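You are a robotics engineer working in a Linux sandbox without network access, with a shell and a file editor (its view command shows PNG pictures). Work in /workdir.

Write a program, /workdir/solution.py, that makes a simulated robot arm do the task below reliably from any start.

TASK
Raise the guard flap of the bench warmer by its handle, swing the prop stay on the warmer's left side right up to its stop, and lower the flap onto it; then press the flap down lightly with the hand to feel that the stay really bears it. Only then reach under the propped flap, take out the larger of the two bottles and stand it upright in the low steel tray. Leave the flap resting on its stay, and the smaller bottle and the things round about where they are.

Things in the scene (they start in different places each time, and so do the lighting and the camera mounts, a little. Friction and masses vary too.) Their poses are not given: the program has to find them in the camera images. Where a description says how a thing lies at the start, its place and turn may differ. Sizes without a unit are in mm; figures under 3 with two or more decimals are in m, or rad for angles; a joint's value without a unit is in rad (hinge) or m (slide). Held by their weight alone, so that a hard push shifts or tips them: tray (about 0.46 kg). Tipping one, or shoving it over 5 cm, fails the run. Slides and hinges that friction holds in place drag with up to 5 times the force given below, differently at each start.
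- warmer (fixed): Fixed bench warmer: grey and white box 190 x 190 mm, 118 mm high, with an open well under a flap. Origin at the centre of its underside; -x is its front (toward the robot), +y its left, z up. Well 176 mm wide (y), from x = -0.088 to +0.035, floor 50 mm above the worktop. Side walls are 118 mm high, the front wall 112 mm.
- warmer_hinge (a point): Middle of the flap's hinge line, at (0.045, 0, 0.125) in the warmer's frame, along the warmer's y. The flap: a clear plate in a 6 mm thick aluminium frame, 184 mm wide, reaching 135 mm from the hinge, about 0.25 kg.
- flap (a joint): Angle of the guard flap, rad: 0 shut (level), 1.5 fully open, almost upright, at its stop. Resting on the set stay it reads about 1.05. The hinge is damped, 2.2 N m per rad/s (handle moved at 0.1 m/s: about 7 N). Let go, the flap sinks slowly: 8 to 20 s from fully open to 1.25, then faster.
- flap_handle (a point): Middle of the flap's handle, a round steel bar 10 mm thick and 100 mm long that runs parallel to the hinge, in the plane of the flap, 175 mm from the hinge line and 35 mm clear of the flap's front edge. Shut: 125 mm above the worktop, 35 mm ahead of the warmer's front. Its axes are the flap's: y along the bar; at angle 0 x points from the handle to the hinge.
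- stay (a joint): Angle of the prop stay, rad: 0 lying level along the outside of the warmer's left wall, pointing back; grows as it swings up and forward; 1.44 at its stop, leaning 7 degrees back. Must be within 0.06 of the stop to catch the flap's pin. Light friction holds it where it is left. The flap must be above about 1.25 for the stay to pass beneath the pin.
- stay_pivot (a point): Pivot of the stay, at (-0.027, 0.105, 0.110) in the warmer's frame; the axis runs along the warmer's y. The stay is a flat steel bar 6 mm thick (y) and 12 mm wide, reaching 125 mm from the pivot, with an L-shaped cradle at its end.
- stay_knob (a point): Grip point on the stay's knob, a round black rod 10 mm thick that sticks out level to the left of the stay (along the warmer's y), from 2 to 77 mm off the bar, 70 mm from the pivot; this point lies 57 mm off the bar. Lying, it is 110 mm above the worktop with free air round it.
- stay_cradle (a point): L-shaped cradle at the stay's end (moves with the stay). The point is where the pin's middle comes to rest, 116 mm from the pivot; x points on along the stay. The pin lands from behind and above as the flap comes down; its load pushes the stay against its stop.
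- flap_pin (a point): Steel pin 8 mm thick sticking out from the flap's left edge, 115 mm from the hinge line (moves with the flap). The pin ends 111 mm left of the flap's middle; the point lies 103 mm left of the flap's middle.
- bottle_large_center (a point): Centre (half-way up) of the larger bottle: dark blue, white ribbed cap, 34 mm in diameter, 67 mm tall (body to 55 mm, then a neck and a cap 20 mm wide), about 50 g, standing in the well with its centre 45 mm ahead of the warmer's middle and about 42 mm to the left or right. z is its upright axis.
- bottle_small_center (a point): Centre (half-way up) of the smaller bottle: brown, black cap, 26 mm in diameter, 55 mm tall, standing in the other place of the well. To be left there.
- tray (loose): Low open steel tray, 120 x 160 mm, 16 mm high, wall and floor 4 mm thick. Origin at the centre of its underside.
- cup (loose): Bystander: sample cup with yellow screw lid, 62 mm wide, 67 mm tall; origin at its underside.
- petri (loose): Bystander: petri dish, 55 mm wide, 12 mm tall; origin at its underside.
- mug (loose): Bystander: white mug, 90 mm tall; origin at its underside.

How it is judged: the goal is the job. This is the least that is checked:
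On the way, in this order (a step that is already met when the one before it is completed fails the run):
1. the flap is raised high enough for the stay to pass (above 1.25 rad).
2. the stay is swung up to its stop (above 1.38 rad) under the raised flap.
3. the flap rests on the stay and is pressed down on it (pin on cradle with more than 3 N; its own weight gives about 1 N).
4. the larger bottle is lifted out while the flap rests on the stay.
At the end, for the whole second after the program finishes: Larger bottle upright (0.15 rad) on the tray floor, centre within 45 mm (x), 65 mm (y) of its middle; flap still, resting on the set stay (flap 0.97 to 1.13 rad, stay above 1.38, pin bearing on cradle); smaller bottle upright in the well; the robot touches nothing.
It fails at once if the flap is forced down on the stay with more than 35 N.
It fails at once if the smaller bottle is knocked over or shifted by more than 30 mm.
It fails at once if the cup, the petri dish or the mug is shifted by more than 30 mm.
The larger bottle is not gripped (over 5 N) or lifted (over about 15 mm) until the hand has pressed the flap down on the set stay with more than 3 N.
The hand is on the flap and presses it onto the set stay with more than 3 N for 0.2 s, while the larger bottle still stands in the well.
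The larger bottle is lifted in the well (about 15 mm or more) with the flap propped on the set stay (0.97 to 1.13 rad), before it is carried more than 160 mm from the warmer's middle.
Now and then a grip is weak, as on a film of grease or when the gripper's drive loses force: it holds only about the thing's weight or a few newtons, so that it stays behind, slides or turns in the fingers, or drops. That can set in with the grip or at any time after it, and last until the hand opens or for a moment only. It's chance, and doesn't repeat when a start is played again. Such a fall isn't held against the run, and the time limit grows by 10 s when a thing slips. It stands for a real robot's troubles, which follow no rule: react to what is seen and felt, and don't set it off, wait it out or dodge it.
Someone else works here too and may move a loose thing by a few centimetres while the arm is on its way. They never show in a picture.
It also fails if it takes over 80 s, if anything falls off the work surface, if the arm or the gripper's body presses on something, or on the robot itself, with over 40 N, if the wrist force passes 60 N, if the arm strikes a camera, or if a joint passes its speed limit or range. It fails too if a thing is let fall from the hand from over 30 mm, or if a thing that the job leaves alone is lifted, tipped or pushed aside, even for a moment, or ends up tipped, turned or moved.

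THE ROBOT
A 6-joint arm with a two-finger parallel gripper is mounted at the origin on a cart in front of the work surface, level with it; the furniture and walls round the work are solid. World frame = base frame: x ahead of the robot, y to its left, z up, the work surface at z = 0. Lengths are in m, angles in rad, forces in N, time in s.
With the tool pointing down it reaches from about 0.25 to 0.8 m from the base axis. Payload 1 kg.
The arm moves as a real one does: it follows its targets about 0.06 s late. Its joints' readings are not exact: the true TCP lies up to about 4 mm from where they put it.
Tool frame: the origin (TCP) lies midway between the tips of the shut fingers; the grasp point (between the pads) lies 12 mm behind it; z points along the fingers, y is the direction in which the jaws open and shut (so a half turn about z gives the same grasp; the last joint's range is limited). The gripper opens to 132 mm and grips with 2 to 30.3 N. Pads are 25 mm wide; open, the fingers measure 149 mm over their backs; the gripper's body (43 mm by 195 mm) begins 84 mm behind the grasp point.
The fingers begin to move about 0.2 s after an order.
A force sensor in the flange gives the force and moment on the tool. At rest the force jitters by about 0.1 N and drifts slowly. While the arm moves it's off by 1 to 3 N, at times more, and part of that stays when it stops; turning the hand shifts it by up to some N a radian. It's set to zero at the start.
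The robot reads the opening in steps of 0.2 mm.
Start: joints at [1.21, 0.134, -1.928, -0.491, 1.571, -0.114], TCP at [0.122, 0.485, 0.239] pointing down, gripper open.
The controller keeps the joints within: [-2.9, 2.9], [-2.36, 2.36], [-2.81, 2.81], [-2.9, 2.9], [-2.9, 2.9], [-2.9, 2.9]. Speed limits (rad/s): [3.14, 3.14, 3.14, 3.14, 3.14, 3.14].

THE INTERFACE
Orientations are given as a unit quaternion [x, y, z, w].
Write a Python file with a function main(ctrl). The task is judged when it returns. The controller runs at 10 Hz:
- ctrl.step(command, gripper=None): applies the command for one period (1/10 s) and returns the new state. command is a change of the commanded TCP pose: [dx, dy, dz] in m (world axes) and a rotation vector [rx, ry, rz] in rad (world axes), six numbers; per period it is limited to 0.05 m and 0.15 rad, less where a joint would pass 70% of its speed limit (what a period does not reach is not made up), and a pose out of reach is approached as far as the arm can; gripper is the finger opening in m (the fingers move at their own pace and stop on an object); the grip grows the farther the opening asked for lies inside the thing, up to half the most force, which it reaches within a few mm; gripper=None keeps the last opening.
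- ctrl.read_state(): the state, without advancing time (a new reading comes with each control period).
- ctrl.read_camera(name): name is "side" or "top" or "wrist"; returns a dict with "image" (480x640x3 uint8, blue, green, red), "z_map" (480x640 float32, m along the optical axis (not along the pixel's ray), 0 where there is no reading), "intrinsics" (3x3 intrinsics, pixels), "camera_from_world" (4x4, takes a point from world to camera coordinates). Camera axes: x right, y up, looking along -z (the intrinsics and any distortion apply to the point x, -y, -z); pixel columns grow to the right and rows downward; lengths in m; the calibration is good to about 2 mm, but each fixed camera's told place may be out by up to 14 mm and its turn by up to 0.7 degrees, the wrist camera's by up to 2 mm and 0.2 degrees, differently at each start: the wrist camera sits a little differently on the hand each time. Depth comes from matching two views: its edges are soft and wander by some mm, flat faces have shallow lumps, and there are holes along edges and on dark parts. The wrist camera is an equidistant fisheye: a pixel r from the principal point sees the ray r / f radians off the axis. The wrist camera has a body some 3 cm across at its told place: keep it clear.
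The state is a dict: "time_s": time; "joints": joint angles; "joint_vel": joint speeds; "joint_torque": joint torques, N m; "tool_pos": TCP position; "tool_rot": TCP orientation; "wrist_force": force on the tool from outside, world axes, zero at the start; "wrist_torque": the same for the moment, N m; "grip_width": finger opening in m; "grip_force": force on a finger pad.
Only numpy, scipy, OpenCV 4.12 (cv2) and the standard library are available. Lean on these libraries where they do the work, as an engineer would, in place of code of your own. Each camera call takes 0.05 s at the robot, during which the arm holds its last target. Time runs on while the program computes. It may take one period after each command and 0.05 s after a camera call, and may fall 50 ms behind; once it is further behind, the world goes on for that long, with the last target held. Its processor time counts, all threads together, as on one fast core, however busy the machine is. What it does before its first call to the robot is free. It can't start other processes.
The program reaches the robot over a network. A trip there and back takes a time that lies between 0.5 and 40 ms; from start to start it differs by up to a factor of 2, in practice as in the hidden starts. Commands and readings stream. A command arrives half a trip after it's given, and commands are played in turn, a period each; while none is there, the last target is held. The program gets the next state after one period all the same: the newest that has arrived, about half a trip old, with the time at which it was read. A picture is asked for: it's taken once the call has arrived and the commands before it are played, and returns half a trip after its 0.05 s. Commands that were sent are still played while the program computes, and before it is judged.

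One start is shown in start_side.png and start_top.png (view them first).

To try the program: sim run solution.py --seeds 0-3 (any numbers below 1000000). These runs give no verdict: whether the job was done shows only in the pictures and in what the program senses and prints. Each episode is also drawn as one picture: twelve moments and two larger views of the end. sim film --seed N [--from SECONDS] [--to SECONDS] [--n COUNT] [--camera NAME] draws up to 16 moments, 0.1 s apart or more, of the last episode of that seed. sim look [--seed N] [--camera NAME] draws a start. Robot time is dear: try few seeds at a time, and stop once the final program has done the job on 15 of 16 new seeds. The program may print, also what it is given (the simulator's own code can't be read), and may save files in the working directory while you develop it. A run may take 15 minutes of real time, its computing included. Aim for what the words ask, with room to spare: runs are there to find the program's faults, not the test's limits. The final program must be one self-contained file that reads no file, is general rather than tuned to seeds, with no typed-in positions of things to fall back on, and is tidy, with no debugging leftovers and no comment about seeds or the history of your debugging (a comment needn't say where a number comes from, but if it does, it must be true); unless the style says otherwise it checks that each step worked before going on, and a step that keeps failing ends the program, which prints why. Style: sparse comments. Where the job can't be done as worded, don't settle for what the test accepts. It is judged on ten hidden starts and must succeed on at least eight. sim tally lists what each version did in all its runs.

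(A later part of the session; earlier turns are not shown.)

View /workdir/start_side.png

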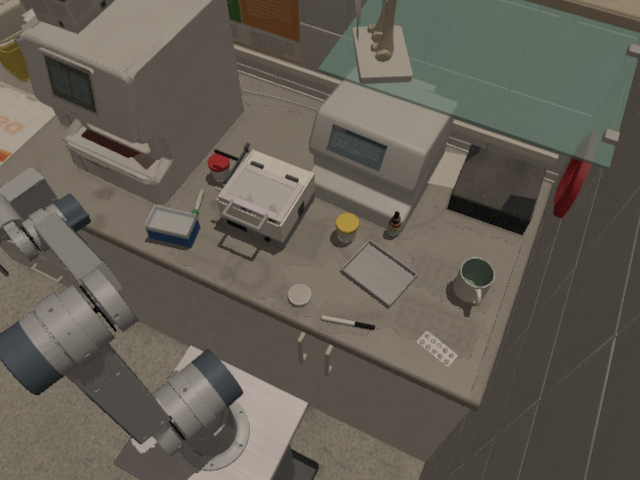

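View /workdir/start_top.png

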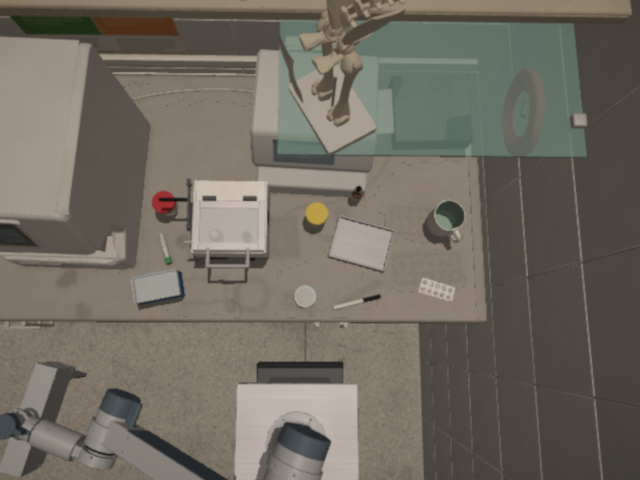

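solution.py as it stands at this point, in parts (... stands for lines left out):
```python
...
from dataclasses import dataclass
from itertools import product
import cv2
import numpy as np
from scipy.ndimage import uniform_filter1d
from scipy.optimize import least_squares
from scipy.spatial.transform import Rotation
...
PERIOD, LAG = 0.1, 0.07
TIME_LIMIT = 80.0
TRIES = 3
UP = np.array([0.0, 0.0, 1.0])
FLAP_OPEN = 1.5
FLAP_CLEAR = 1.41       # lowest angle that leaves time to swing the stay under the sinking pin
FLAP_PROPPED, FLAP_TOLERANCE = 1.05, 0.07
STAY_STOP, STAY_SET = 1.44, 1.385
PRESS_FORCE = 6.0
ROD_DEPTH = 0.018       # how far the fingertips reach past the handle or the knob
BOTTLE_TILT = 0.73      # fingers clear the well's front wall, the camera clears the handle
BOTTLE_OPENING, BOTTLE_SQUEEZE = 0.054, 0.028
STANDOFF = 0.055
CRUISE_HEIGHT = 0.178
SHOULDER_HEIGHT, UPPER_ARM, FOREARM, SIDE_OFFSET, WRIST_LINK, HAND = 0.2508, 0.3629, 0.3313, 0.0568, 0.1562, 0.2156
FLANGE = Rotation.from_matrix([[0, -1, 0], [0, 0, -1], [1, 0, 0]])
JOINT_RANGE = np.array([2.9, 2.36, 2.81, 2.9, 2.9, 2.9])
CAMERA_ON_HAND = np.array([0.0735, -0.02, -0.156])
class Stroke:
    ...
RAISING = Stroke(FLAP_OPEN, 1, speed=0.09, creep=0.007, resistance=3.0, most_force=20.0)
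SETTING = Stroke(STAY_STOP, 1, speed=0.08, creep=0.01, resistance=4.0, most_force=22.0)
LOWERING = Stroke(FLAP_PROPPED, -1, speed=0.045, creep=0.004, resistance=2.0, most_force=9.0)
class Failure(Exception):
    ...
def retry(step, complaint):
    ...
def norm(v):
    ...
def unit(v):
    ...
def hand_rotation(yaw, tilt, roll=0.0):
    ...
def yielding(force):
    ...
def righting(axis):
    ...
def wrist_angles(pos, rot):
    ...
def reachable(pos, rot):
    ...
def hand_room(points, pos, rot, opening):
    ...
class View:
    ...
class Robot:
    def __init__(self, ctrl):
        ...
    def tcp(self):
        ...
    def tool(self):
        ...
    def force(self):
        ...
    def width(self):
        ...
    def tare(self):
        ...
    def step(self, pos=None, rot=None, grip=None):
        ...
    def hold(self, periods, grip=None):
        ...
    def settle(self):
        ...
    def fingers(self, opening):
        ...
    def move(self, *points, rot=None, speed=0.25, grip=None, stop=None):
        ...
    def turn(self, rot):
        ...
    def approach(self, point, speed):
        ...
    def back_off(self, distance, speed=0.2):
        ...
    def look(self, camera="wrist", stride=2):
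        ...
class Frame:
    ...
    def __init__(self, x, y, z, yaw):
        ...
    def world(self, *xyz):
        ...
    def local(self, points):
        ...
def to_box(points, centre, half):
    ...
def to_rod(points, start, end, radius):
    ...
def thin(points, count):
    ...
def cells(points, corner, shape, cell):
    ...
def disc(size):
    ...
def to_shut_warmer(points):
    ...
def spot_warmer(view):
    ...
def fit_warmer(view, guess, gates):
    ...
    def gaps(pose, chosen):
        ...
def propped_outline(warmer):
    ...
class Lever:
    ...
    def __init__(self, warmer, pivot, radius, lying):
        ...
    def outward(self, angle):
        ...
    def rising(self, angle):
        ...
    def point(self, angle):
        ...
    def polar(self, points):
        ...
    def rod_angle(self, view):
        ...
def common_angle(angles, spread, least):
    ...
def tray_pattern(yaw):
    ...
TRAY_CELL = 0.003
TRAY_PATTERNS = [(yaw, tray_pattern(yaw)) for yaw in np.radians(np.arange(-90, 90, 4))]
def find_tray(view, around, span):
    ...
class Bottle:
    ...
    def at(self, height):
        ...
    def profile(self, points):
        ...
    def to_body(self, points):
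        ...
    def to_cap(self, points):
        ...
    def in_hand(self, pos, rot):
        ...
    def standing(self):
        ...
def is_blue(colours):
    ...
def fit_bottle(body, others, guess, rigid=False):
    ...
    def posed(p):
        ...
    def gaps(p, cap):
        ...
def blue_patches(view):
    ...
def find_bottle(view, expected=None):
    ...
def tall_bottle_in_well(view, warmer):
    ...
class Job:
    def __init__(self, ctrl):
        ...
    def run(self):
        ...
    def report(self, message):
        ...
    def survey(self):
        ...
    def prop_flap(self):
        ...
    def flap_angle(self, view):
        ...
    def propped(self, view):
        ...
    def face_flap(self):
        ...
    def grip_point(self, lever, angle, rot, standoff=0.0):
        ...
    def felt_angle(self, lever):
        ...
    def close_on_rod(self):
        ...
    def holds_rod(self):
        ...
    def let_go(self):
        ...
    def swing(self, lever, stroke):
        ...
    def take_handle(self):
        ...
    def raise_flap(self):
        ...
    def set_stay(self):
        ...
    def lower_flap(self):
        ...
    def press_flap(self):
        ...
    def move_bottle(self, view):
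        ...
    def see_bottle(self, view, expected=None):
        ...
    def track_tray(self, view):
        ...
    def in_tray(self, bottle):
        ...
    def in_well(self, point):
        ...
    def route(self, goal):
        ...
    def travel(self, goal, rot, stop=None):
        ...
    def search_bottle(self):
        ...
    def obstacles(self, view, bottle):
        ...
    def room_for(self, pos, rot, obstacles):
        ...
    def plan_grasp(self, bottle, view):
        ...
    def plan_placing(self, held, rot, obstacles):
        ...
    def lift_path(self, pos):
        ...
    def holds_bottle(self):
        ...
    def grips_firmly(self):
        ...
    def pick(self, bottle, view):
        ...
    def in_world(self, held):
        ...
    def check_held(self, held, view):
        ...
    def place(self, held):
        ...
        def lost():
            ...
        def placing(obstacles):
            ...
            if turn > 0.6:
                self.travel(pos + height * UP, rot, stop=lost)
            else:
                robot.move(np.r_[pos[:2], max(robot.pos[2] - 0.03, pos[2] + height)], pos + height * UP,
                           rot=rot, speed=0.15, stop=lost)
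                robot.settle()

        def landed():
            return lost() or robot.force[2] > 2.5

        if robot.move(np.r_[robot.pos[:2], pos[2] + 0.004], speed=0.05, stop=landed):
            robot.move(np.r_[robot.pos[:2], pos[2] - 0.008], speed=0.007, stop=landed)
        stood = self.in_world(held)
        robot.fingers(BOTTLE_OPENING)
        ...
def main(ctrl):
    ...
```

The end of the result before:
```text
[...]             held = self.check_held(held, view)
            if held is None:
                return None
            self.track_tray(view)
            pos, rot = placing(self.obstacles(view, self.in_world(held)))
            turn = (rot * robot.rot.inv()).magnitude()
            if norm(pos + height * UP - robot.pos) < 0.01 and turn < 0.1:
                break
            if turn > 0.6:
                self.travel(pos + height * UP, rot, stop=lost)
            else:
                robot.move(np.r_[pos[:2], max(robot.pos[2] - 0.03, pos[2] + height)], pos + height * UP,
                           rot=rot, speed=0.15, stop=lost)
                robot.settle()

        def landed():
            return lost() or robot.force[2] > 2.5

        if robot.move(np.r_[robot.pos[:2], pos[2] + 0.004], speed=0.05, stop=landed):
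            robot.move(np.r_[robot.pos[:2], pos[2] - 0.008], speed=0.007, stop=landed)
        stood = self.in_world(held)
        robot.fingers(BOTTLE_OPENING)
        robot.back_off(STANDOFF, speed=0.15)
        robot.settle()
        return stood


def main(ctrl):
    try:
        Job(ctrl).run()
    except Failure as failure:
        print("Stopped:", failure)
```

```bash
cd /workdir; python3 - <<'E'
s=open('dev/src.py').read()
a=s.index("\n        def landed():");b=s.index("        print('down'")
s=s[:a]+'''        robot.move(np.r_[robot.pos[:2], pos[2] + 0.004], speed=0.05, stop=lambda: lost() or robot.force[2] > 7.0)
        robot.hold(2)
        if robot.force[2] < 5.0:
            robot.tare()
            robot.move(np.r_[robot.pos[:2], pos[2] - 0.008], speed=0.007, stop=lambda: lost() or robot.force[2] > 2.5)
'''+s[b:]
open('dev/src.py','w').write(s)
E
grep -v '#[DV]$' dev/src.py > solution.py; sim run solution.py --seeds 100-107
```

```text
seed 100: ran (51.48 s, 1.68 s of it while the program computed)
  peaks (forces smoothed over 0.04 s; joint_speed as a share of its limit): {'wrist_N': 25.78, 'joint_speed': 0.5}
  printed:
    18.9 s: the stay is set at 1.44 rad, the flap is at 1.44 rad
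    27.9 s: pressed the flap with 6.0 N at 1.03 rad
    34.5 s: the grip on the bottle is failing; putting it back
    36.2 s: looking for the larger bottle
    50.1 s: done: the flap is propped and the larger bottle stands in the tray
seed 101: ran (46.09 s, 1.7 s of it while the program computed)
  peaks (forces smoothed over 0.04 s; joint_speed as a share of its limit): {'wrist_N': 22.91, 'joint_speed': 0.52}
  printed:
    19.3 s: the stay is set at 1.43 rad, the flap is at 1.46 rad
    27.9 s: pressed the flap with 5.3 N at 1.03 rad
    44.7 s: done: the flap is propped and the larger bottle stands in the tray
seed 102: ran (43.43 s, 0.7 s of it while the program computed)
  peaks (forces smoothed over 0.04 s; joint_speed as a share of its limit): {'wrist_N': 20.72, 'joint_speed': 0.53}; upsets: ['tray was moved 26 mm at 30.6 s']
  printed:
    17.8 s: the stay is set at 1.43 rad, the flap is at 1.45 rad
    26.3 s: pressed the flap with 5.8 N at 1.03 rad
    42.0 s: done: the flap is propped and the larger bottle stands in the tray
seed 103: ran (46.07 s, 1.5 s of it while the program computed)
  peaks (forces smoothed over 0.04 s; joint_speed as a share of its limit): {'wrist_N': 18.41, 'joint_speed': 0.56}; upsets: ['tray was moved 18 mm at 36.7 s']
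  printed:
    19.6 s: the stay is set at 1.44 rad, the flap is at 1.43 rad
    27.8 s: pressed the flap with 6.5 N at 1.04 rad
    44.7 s: done: the flap is propped and the larger bottle stands in the tray
seed 104: ran (45.04 s, 0.42 s of it while the program computed)
  peaks (forces smoothed over 0.04 s; joint_speed as a share of its limit): {'wrist_N': 23.43, 'joint_speed': 0.5}
  printed:
    17.6 s: the stay is set at 1.43 rad, the flap is at 1.43 rad
    26.5 s: pressed the flap with 6.1 N at 1.03 rad
    43.6 s: done: the flap is propped and the larger bottle stands in the tray
seed 105: ran (44.23 s, 0.53 s of it while the program computed)
  peaks (forces smoothed over 0.04 s; joint_speed as a share of its limit): {'wrist_N': 21.91, 'joint_speed': 0.51}; upsets: ['tray was moved 29 mm at 35.1 s']
  printed:
    17.8 s: the stay is set at 1.43 rad, the flap is at 1.46 rad
    26.3 s: pressed the flap with 5.7 N at 1.04 rad
    42.9 s: done: the flap is propped and the larger bottle stands in the tray
seed 106: ran (44.78 s, 0.79 s of it while the program computed)
  peaks (forces smoothed over 0.04 s; joint_speed as a share of its limit): {'wrist_N': 20.79, 'joint_speed': 0.53}
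  printed:
    18.0 s: the stay is set at 1.45 rad, the flap is at 1.44 rad
    26.9 s: pressed the flap with 5.7 N at 1.03 rad
    43.4 s: done: the flap is propped and the larger bottle stands in the tray
seed 107: ran (45.27 s, 0.45 s of it while the program computed)
  peaks (forces smoothed over 0.04 s; joint_speed as a share of its limit): {'wrist_N': 21.09, 'joint_speed': 0.54}
  printed:
    17.9 s: the stay is set at 1.44 rad, the flap is at 1.46 rad
    27.0 s: pressed the flap with 5.9 N at 1.03 rad
    43.9 s: done: the flap is propped and the larger bottle stands in the tray
seed 100 drawn, picture: /workdir/pics/film_33_100.png
seed 101 drawn, picture: /workdir/pics/film_33_101.png
seed 102 drawn, picture: /workdir/pics/film_33_102.png
seed 103 drawn, picture: /workdir/pics/film_33_103.png
seed 104 drawn, picture: /workdir/pics/film_33_104.png
seed 105 drawn, picture: /workdir/pics/film_33_105.png
seed 106 drawn, picture: /workdir/pics/film_33_106.png
seed 107 drawn, picture: /workdir/pics/film_33_107.png
8 run
```

```bash
cd /workdir; sim run solution.py --seeds 108-115 | grep -v drawn; python3 -c "
import cv2,numpy as np,glob,os
for name,ss in(('a',range(100,108)),('b',range(108,116))):
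    I=[]
    for s in ss:
        im=cv2.imread(max(glob.glob(f'pics/film_*_{s}.png'),key=os.path.getmtime))[675:]
        I.append(cv2.putText(np.hstack([im[40:360,80:600],im[90:330,700:1090].repeat(4,0).repeat(4,1)[::3,::3]]).copy(),str(s),(5,25),0,.9,(0,255,255),2))
    cv2.imwrite(f'pics/{name}.png',np.vstack([np.hstack(I[i:i+2]) for i in range(0,8,2)]))"
```

View /workdir/pics/a.png

View /workdir/pics/b.png

```text
seed 108: ran (45.54 s, 0.82 s of it while the program computed)
  peaks (forces smoothed over 0.04 s; joint_speed as a share of its limit): {'wrist_N': 18.87, 'joint_speed': 0.51}; upsets: ['tray was moved 27 mm at 36.0 s']
  printed:
    18.4 s: the stay is set at 1.45 rad, the flap is at 1.42 rad
    27.3 s: pressed the flap with 5.7 N at 1.03 rad
    44.2 s: done: the flap is propped and the larger bottle stands in the tray
seed 109: ran (45.38 s, 0.88 s of it while the program computed)
  peaks (forces smoothed over 0.04 s; joint_speed as a share of its limit): {'wrist_N': 20.41, 'joint_speed': 0.51}
  printed:
    18.4 s: the stay is set at 1.44 rad, the flap is at 1.46 rad
    26.9 s: pressed the flap with 5.4 N at 1.04 rad
    44.0 s: done: the flap is propped and the larger bottle stands in the tray
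seed 110: ran (45.06 s, 0.88 s of it while the program computed)
  peaks (forces smoothed over 0.04 s; joint_speed as a share of its limit): {'wrist_N': 23.63, 'joint_speed': 0.52}
  printed:
    18.3 s: the stay is set at 1.46 rad, the flap is at 1.45 rad
    27.4 s: pressed the flap with 5.5 N at 1.03 rad
    43.7 s: done: the flap is propped and the larger bottle stands in the tray
seed 111: ran (44.12 s, 0.76 s of it while the program computed)
  peaks (forces smoothed over 0.04 s; joint_speed as a share of its limit): {'wrist_N': 25.07, 'joint_speed': 0.56}
  printed:
    18.4 s: the stay is set at 1.45 rad, the flap is at 1.42 rad
    26.9 s: pressed the flap with 6.2 N at 1.03 rad
    42.7 s: done: the flap is propped and the larger bottle stands in the tray
seed 112: ran (44.53 s, 0.67 s of it while the program computed)
  peaks (forces smoothed over 0.04 s; joint_speed as a share of its limit): {'wrist_N': 19.8, 'joint_speed': 0.51}
  printed:
    18.6 s: the stay is set at 1.44 rad, the flap is at 1.43 rad
    26.8 s: pressed the flap with 6.0 N at 1.04 rad
    43.1 s: done: the flap is propped and the larger bottle stands in the tray
seed 113: ran (51.67 s, 1.2 s of it while the program computed)
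  peaks (forces smoothed over 0.04 s; joint_speed as a share of its limit): {'wrist_N': 22.13, 'joint_speed': 0.56}
  printed:
    18.2 s: the stay is set at 1.43 rad, the flap is at 1.44 rad
    26.9 s: pressed the flap with 6.2 N at 1.03 rad
    34.3 s: the grip on the bottle is failing; putting it back
    37.1 s: looking for the larger bottle
    50.3 s: done: the flap is propped and the larger bottle stands in the tray
seed 114: ran (44.93 s, 0.57 s of it while the program computed)
  peaks (forces smoothed over 0.04 s; joint_speed as a share of its limit): {'wrist_N': 20.87, 'joint_speed': 0.54}
  printed:
    18.1 s: the stay is set at 1.44 rad, the flap is at 1.42 rad
    26.6 s: pressed the flap with 5.7 N at 1.03 rad
    43.5 s: done: the flap is propped and the larger bottle stands in the tray
seed 115: ran (45.69 s, 0.53 s of it while the program computed)
  peaks (forces smoothed over 0.04 s; joint_speed as a share of its limit): {'wrist_N': 21.85, 'joint_speed': 0.53}
  printed:
    18.3 s: the stay is set at 1.44 rad, the flap is at 1.45 rad
    27.5 s: pressed the flap with 6.3 N at 1.03 rad
    44.3 s: done: the flap is propped and the larger bottle stands in the tray
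8 run
```

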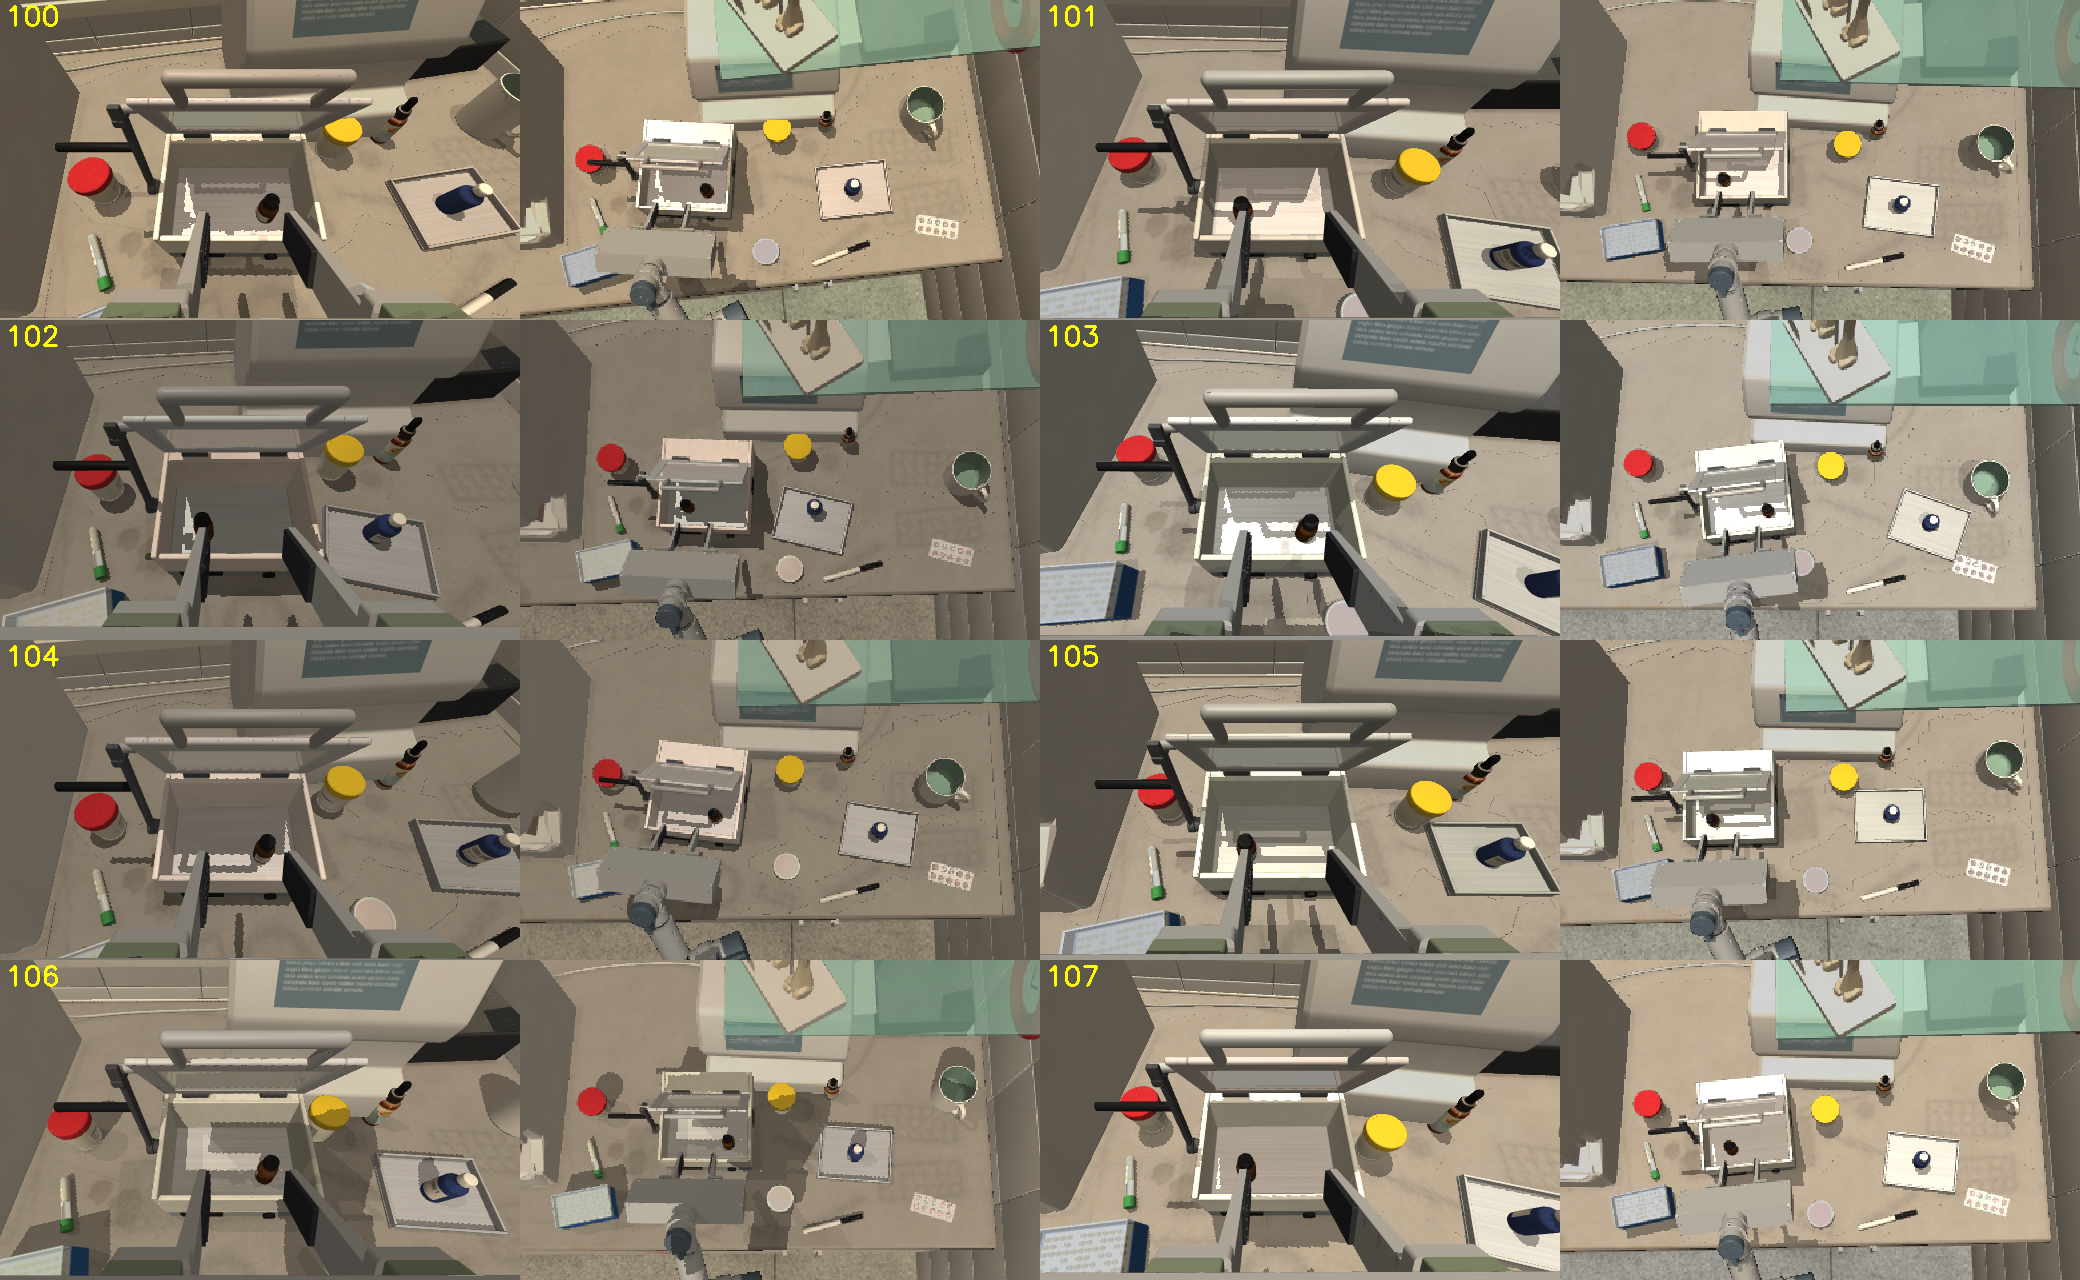

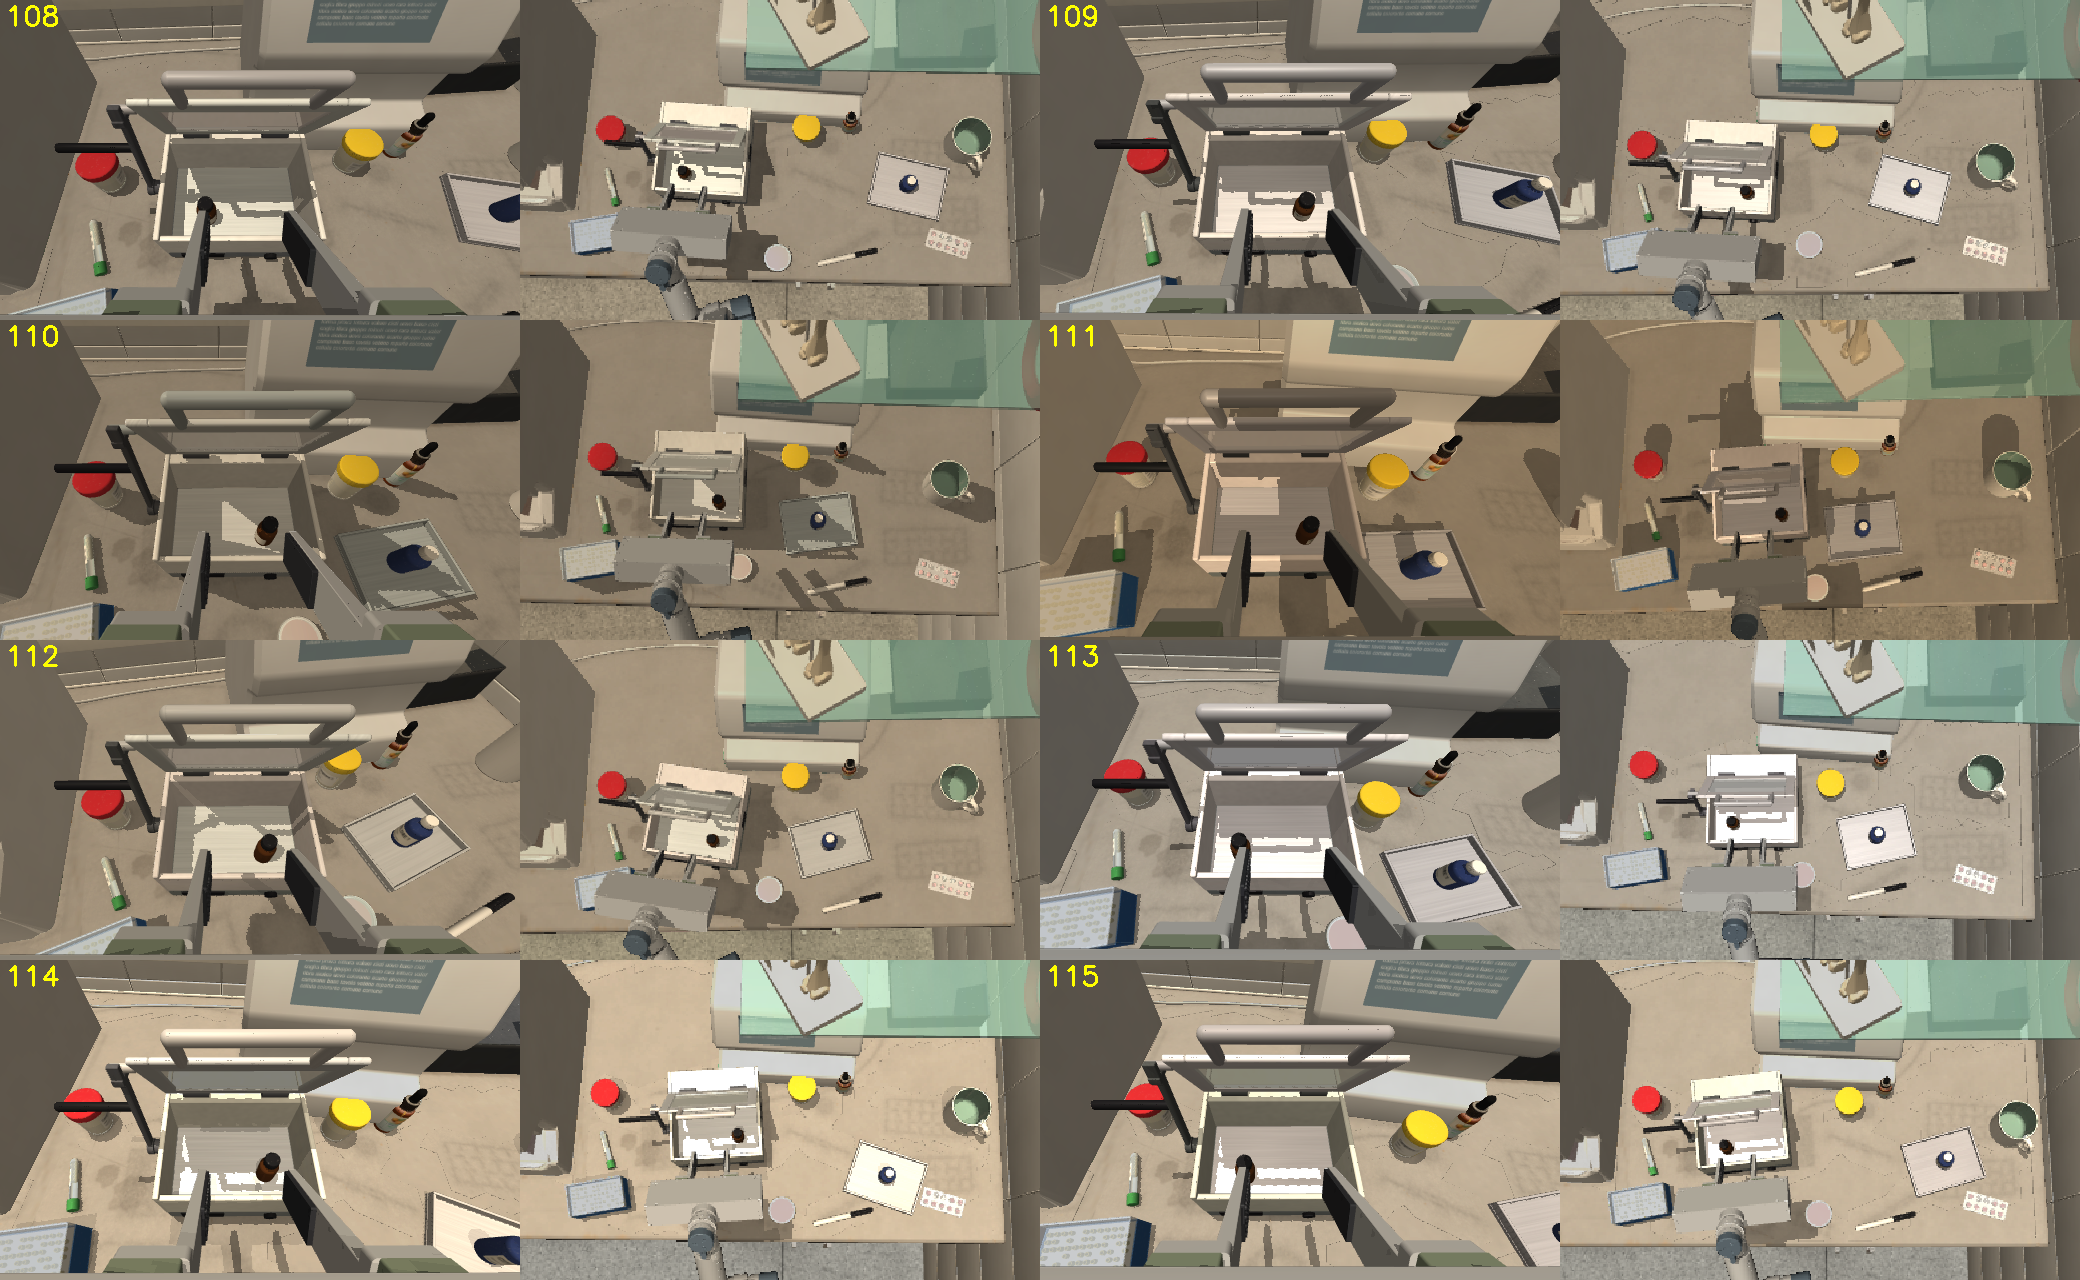

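```bash
cd /workdir; grep -n '#D\|#V\|seed\|open(\|print(' solution.py; grep -n '#' solution.py | grep -v -- '-----'; wc -l solution.py; sim tally | tail -30
```

```text
562:        print(f"{self.robot.state['time_s']:.1f} s: {message}")
1007:        print("Stopped:", failure)
19:FLAP_CLEAR = 1.41       # lowest angle that leaves time to swing the stay under the sinking pin
23:ROD_DEPTH = 0.018       # how far the fingertips reach past the handle or the knob
24:BOTTLE_TILT = 0.73      # fingers clear the well's front wall, the camera clears the handle
583:        # Leaning a little to the right keeps the wrist off what stands left of the warmer.
655:            # Give way along the radius, so that a misjudged pivot does not bind.
676:        # A flap that has sunk onto the stay is taken a little high, so that the grip lifts it off.
821:                # From here the fingers hide none of it.
973:        # The tray may have been moved and the bottle may have slipped: look again on the way down.
1007 solution.py
version 1, dev/p0.py: 6 runs, on seeds 0-5; peak wrist force 0 N, highest fall 0 mm, largest shift of a thing to be left alone 0 mm
version 2, dev/p1.py: 1 runs, on seeds 0; peak wrist force 1 N, highest fall 0 mm, largest shift of a thing to be left alone 0 mm
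version 3, dev/t.py: 1 runs, on seeds 0; peak wrist force 30 N, highest fall 0 mm, largest shift of a thing to be left alone 0 mm
version 4, dev/t.py: 1 runs, on seeds 0; peak wrist force 21 N, highest fall 0 mm, largest shift of a thing to be left alone 0 mm
version 5, dev/t.py: 3 runs, on seeds 0-2; peak wrist force 33 N, highest fall 0 mm, largest shift of a thing to be left alone 0 mm
version 6, dev/t.py: 4 runs, on seeds 1,3-5; peak wrist force 25 N, highest fall 0 mm, largest shift of a thing to be left alone 0 mm
version 7, dev/t.py: 1 runs, on seeds 6; peak wrist force 22 N, highest fall 0 mm, largest shift of a thing to be left alone 0 mm
version 8, dev/t.py: 3 runs, on seeds 7-9; peak wrist force 27 N, highest fall 106 mm, largest shift of a thing to be left alone 0 mm
version 9, dev/t.py: 3 runs, on seeds 7-9; peak wrist force 42 N, highest fall 106 mm, largest shift of a thing to be left alone 0 mm
version 10, dev/t.py: 1 runs, on seeds 7; peak wrist force 20 N, highest fall 80 mm, largest shift of a thing to be left alone 0 mm
version 11, dev/t.py: 1 runs, on seeds 10; peak wrist force 19 N, highest fall 0 mm, largest shift of a thing to be left alone 0 mm
version 12, solution.py as it stands: 16 runs, on seeds 100-115; peak wrist force 26 N, highest fall 0 mm, largest shift of a thing to be left alone 0 mm
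```

```bash
cd /workdir; grep -o '^ *def [a-z_]*' solution.py | sort | uniq -d; grep -c . solution.py; python3 - <<'E'
import ast,re
s=open('solution.py').read();t=ast.parse(s)
names={n.name for n in ast.walk(t) if isinstance(n,(ast.FunctionDef,ast.ClassDef))}|set(re.findall(r'\b[A-Z][A-Z_]+\b',s))
print('used once:',[n for n in names if len(re.findall(r'\b'+n+r'\b',s))<2])
E
```

```text
    def __init__
    def gaps
846
used once: ['MORPH_ELLIPSE', 'MORPH_OPEN', 'RETR_EXTERNAL', 'ZYZ', 'TM_CCORR', 'YZY', 'CHAIN_APPROX_SIMPLE', 'main', 'TCP', 'MORPH_CLOSE', 'ZYX']
```

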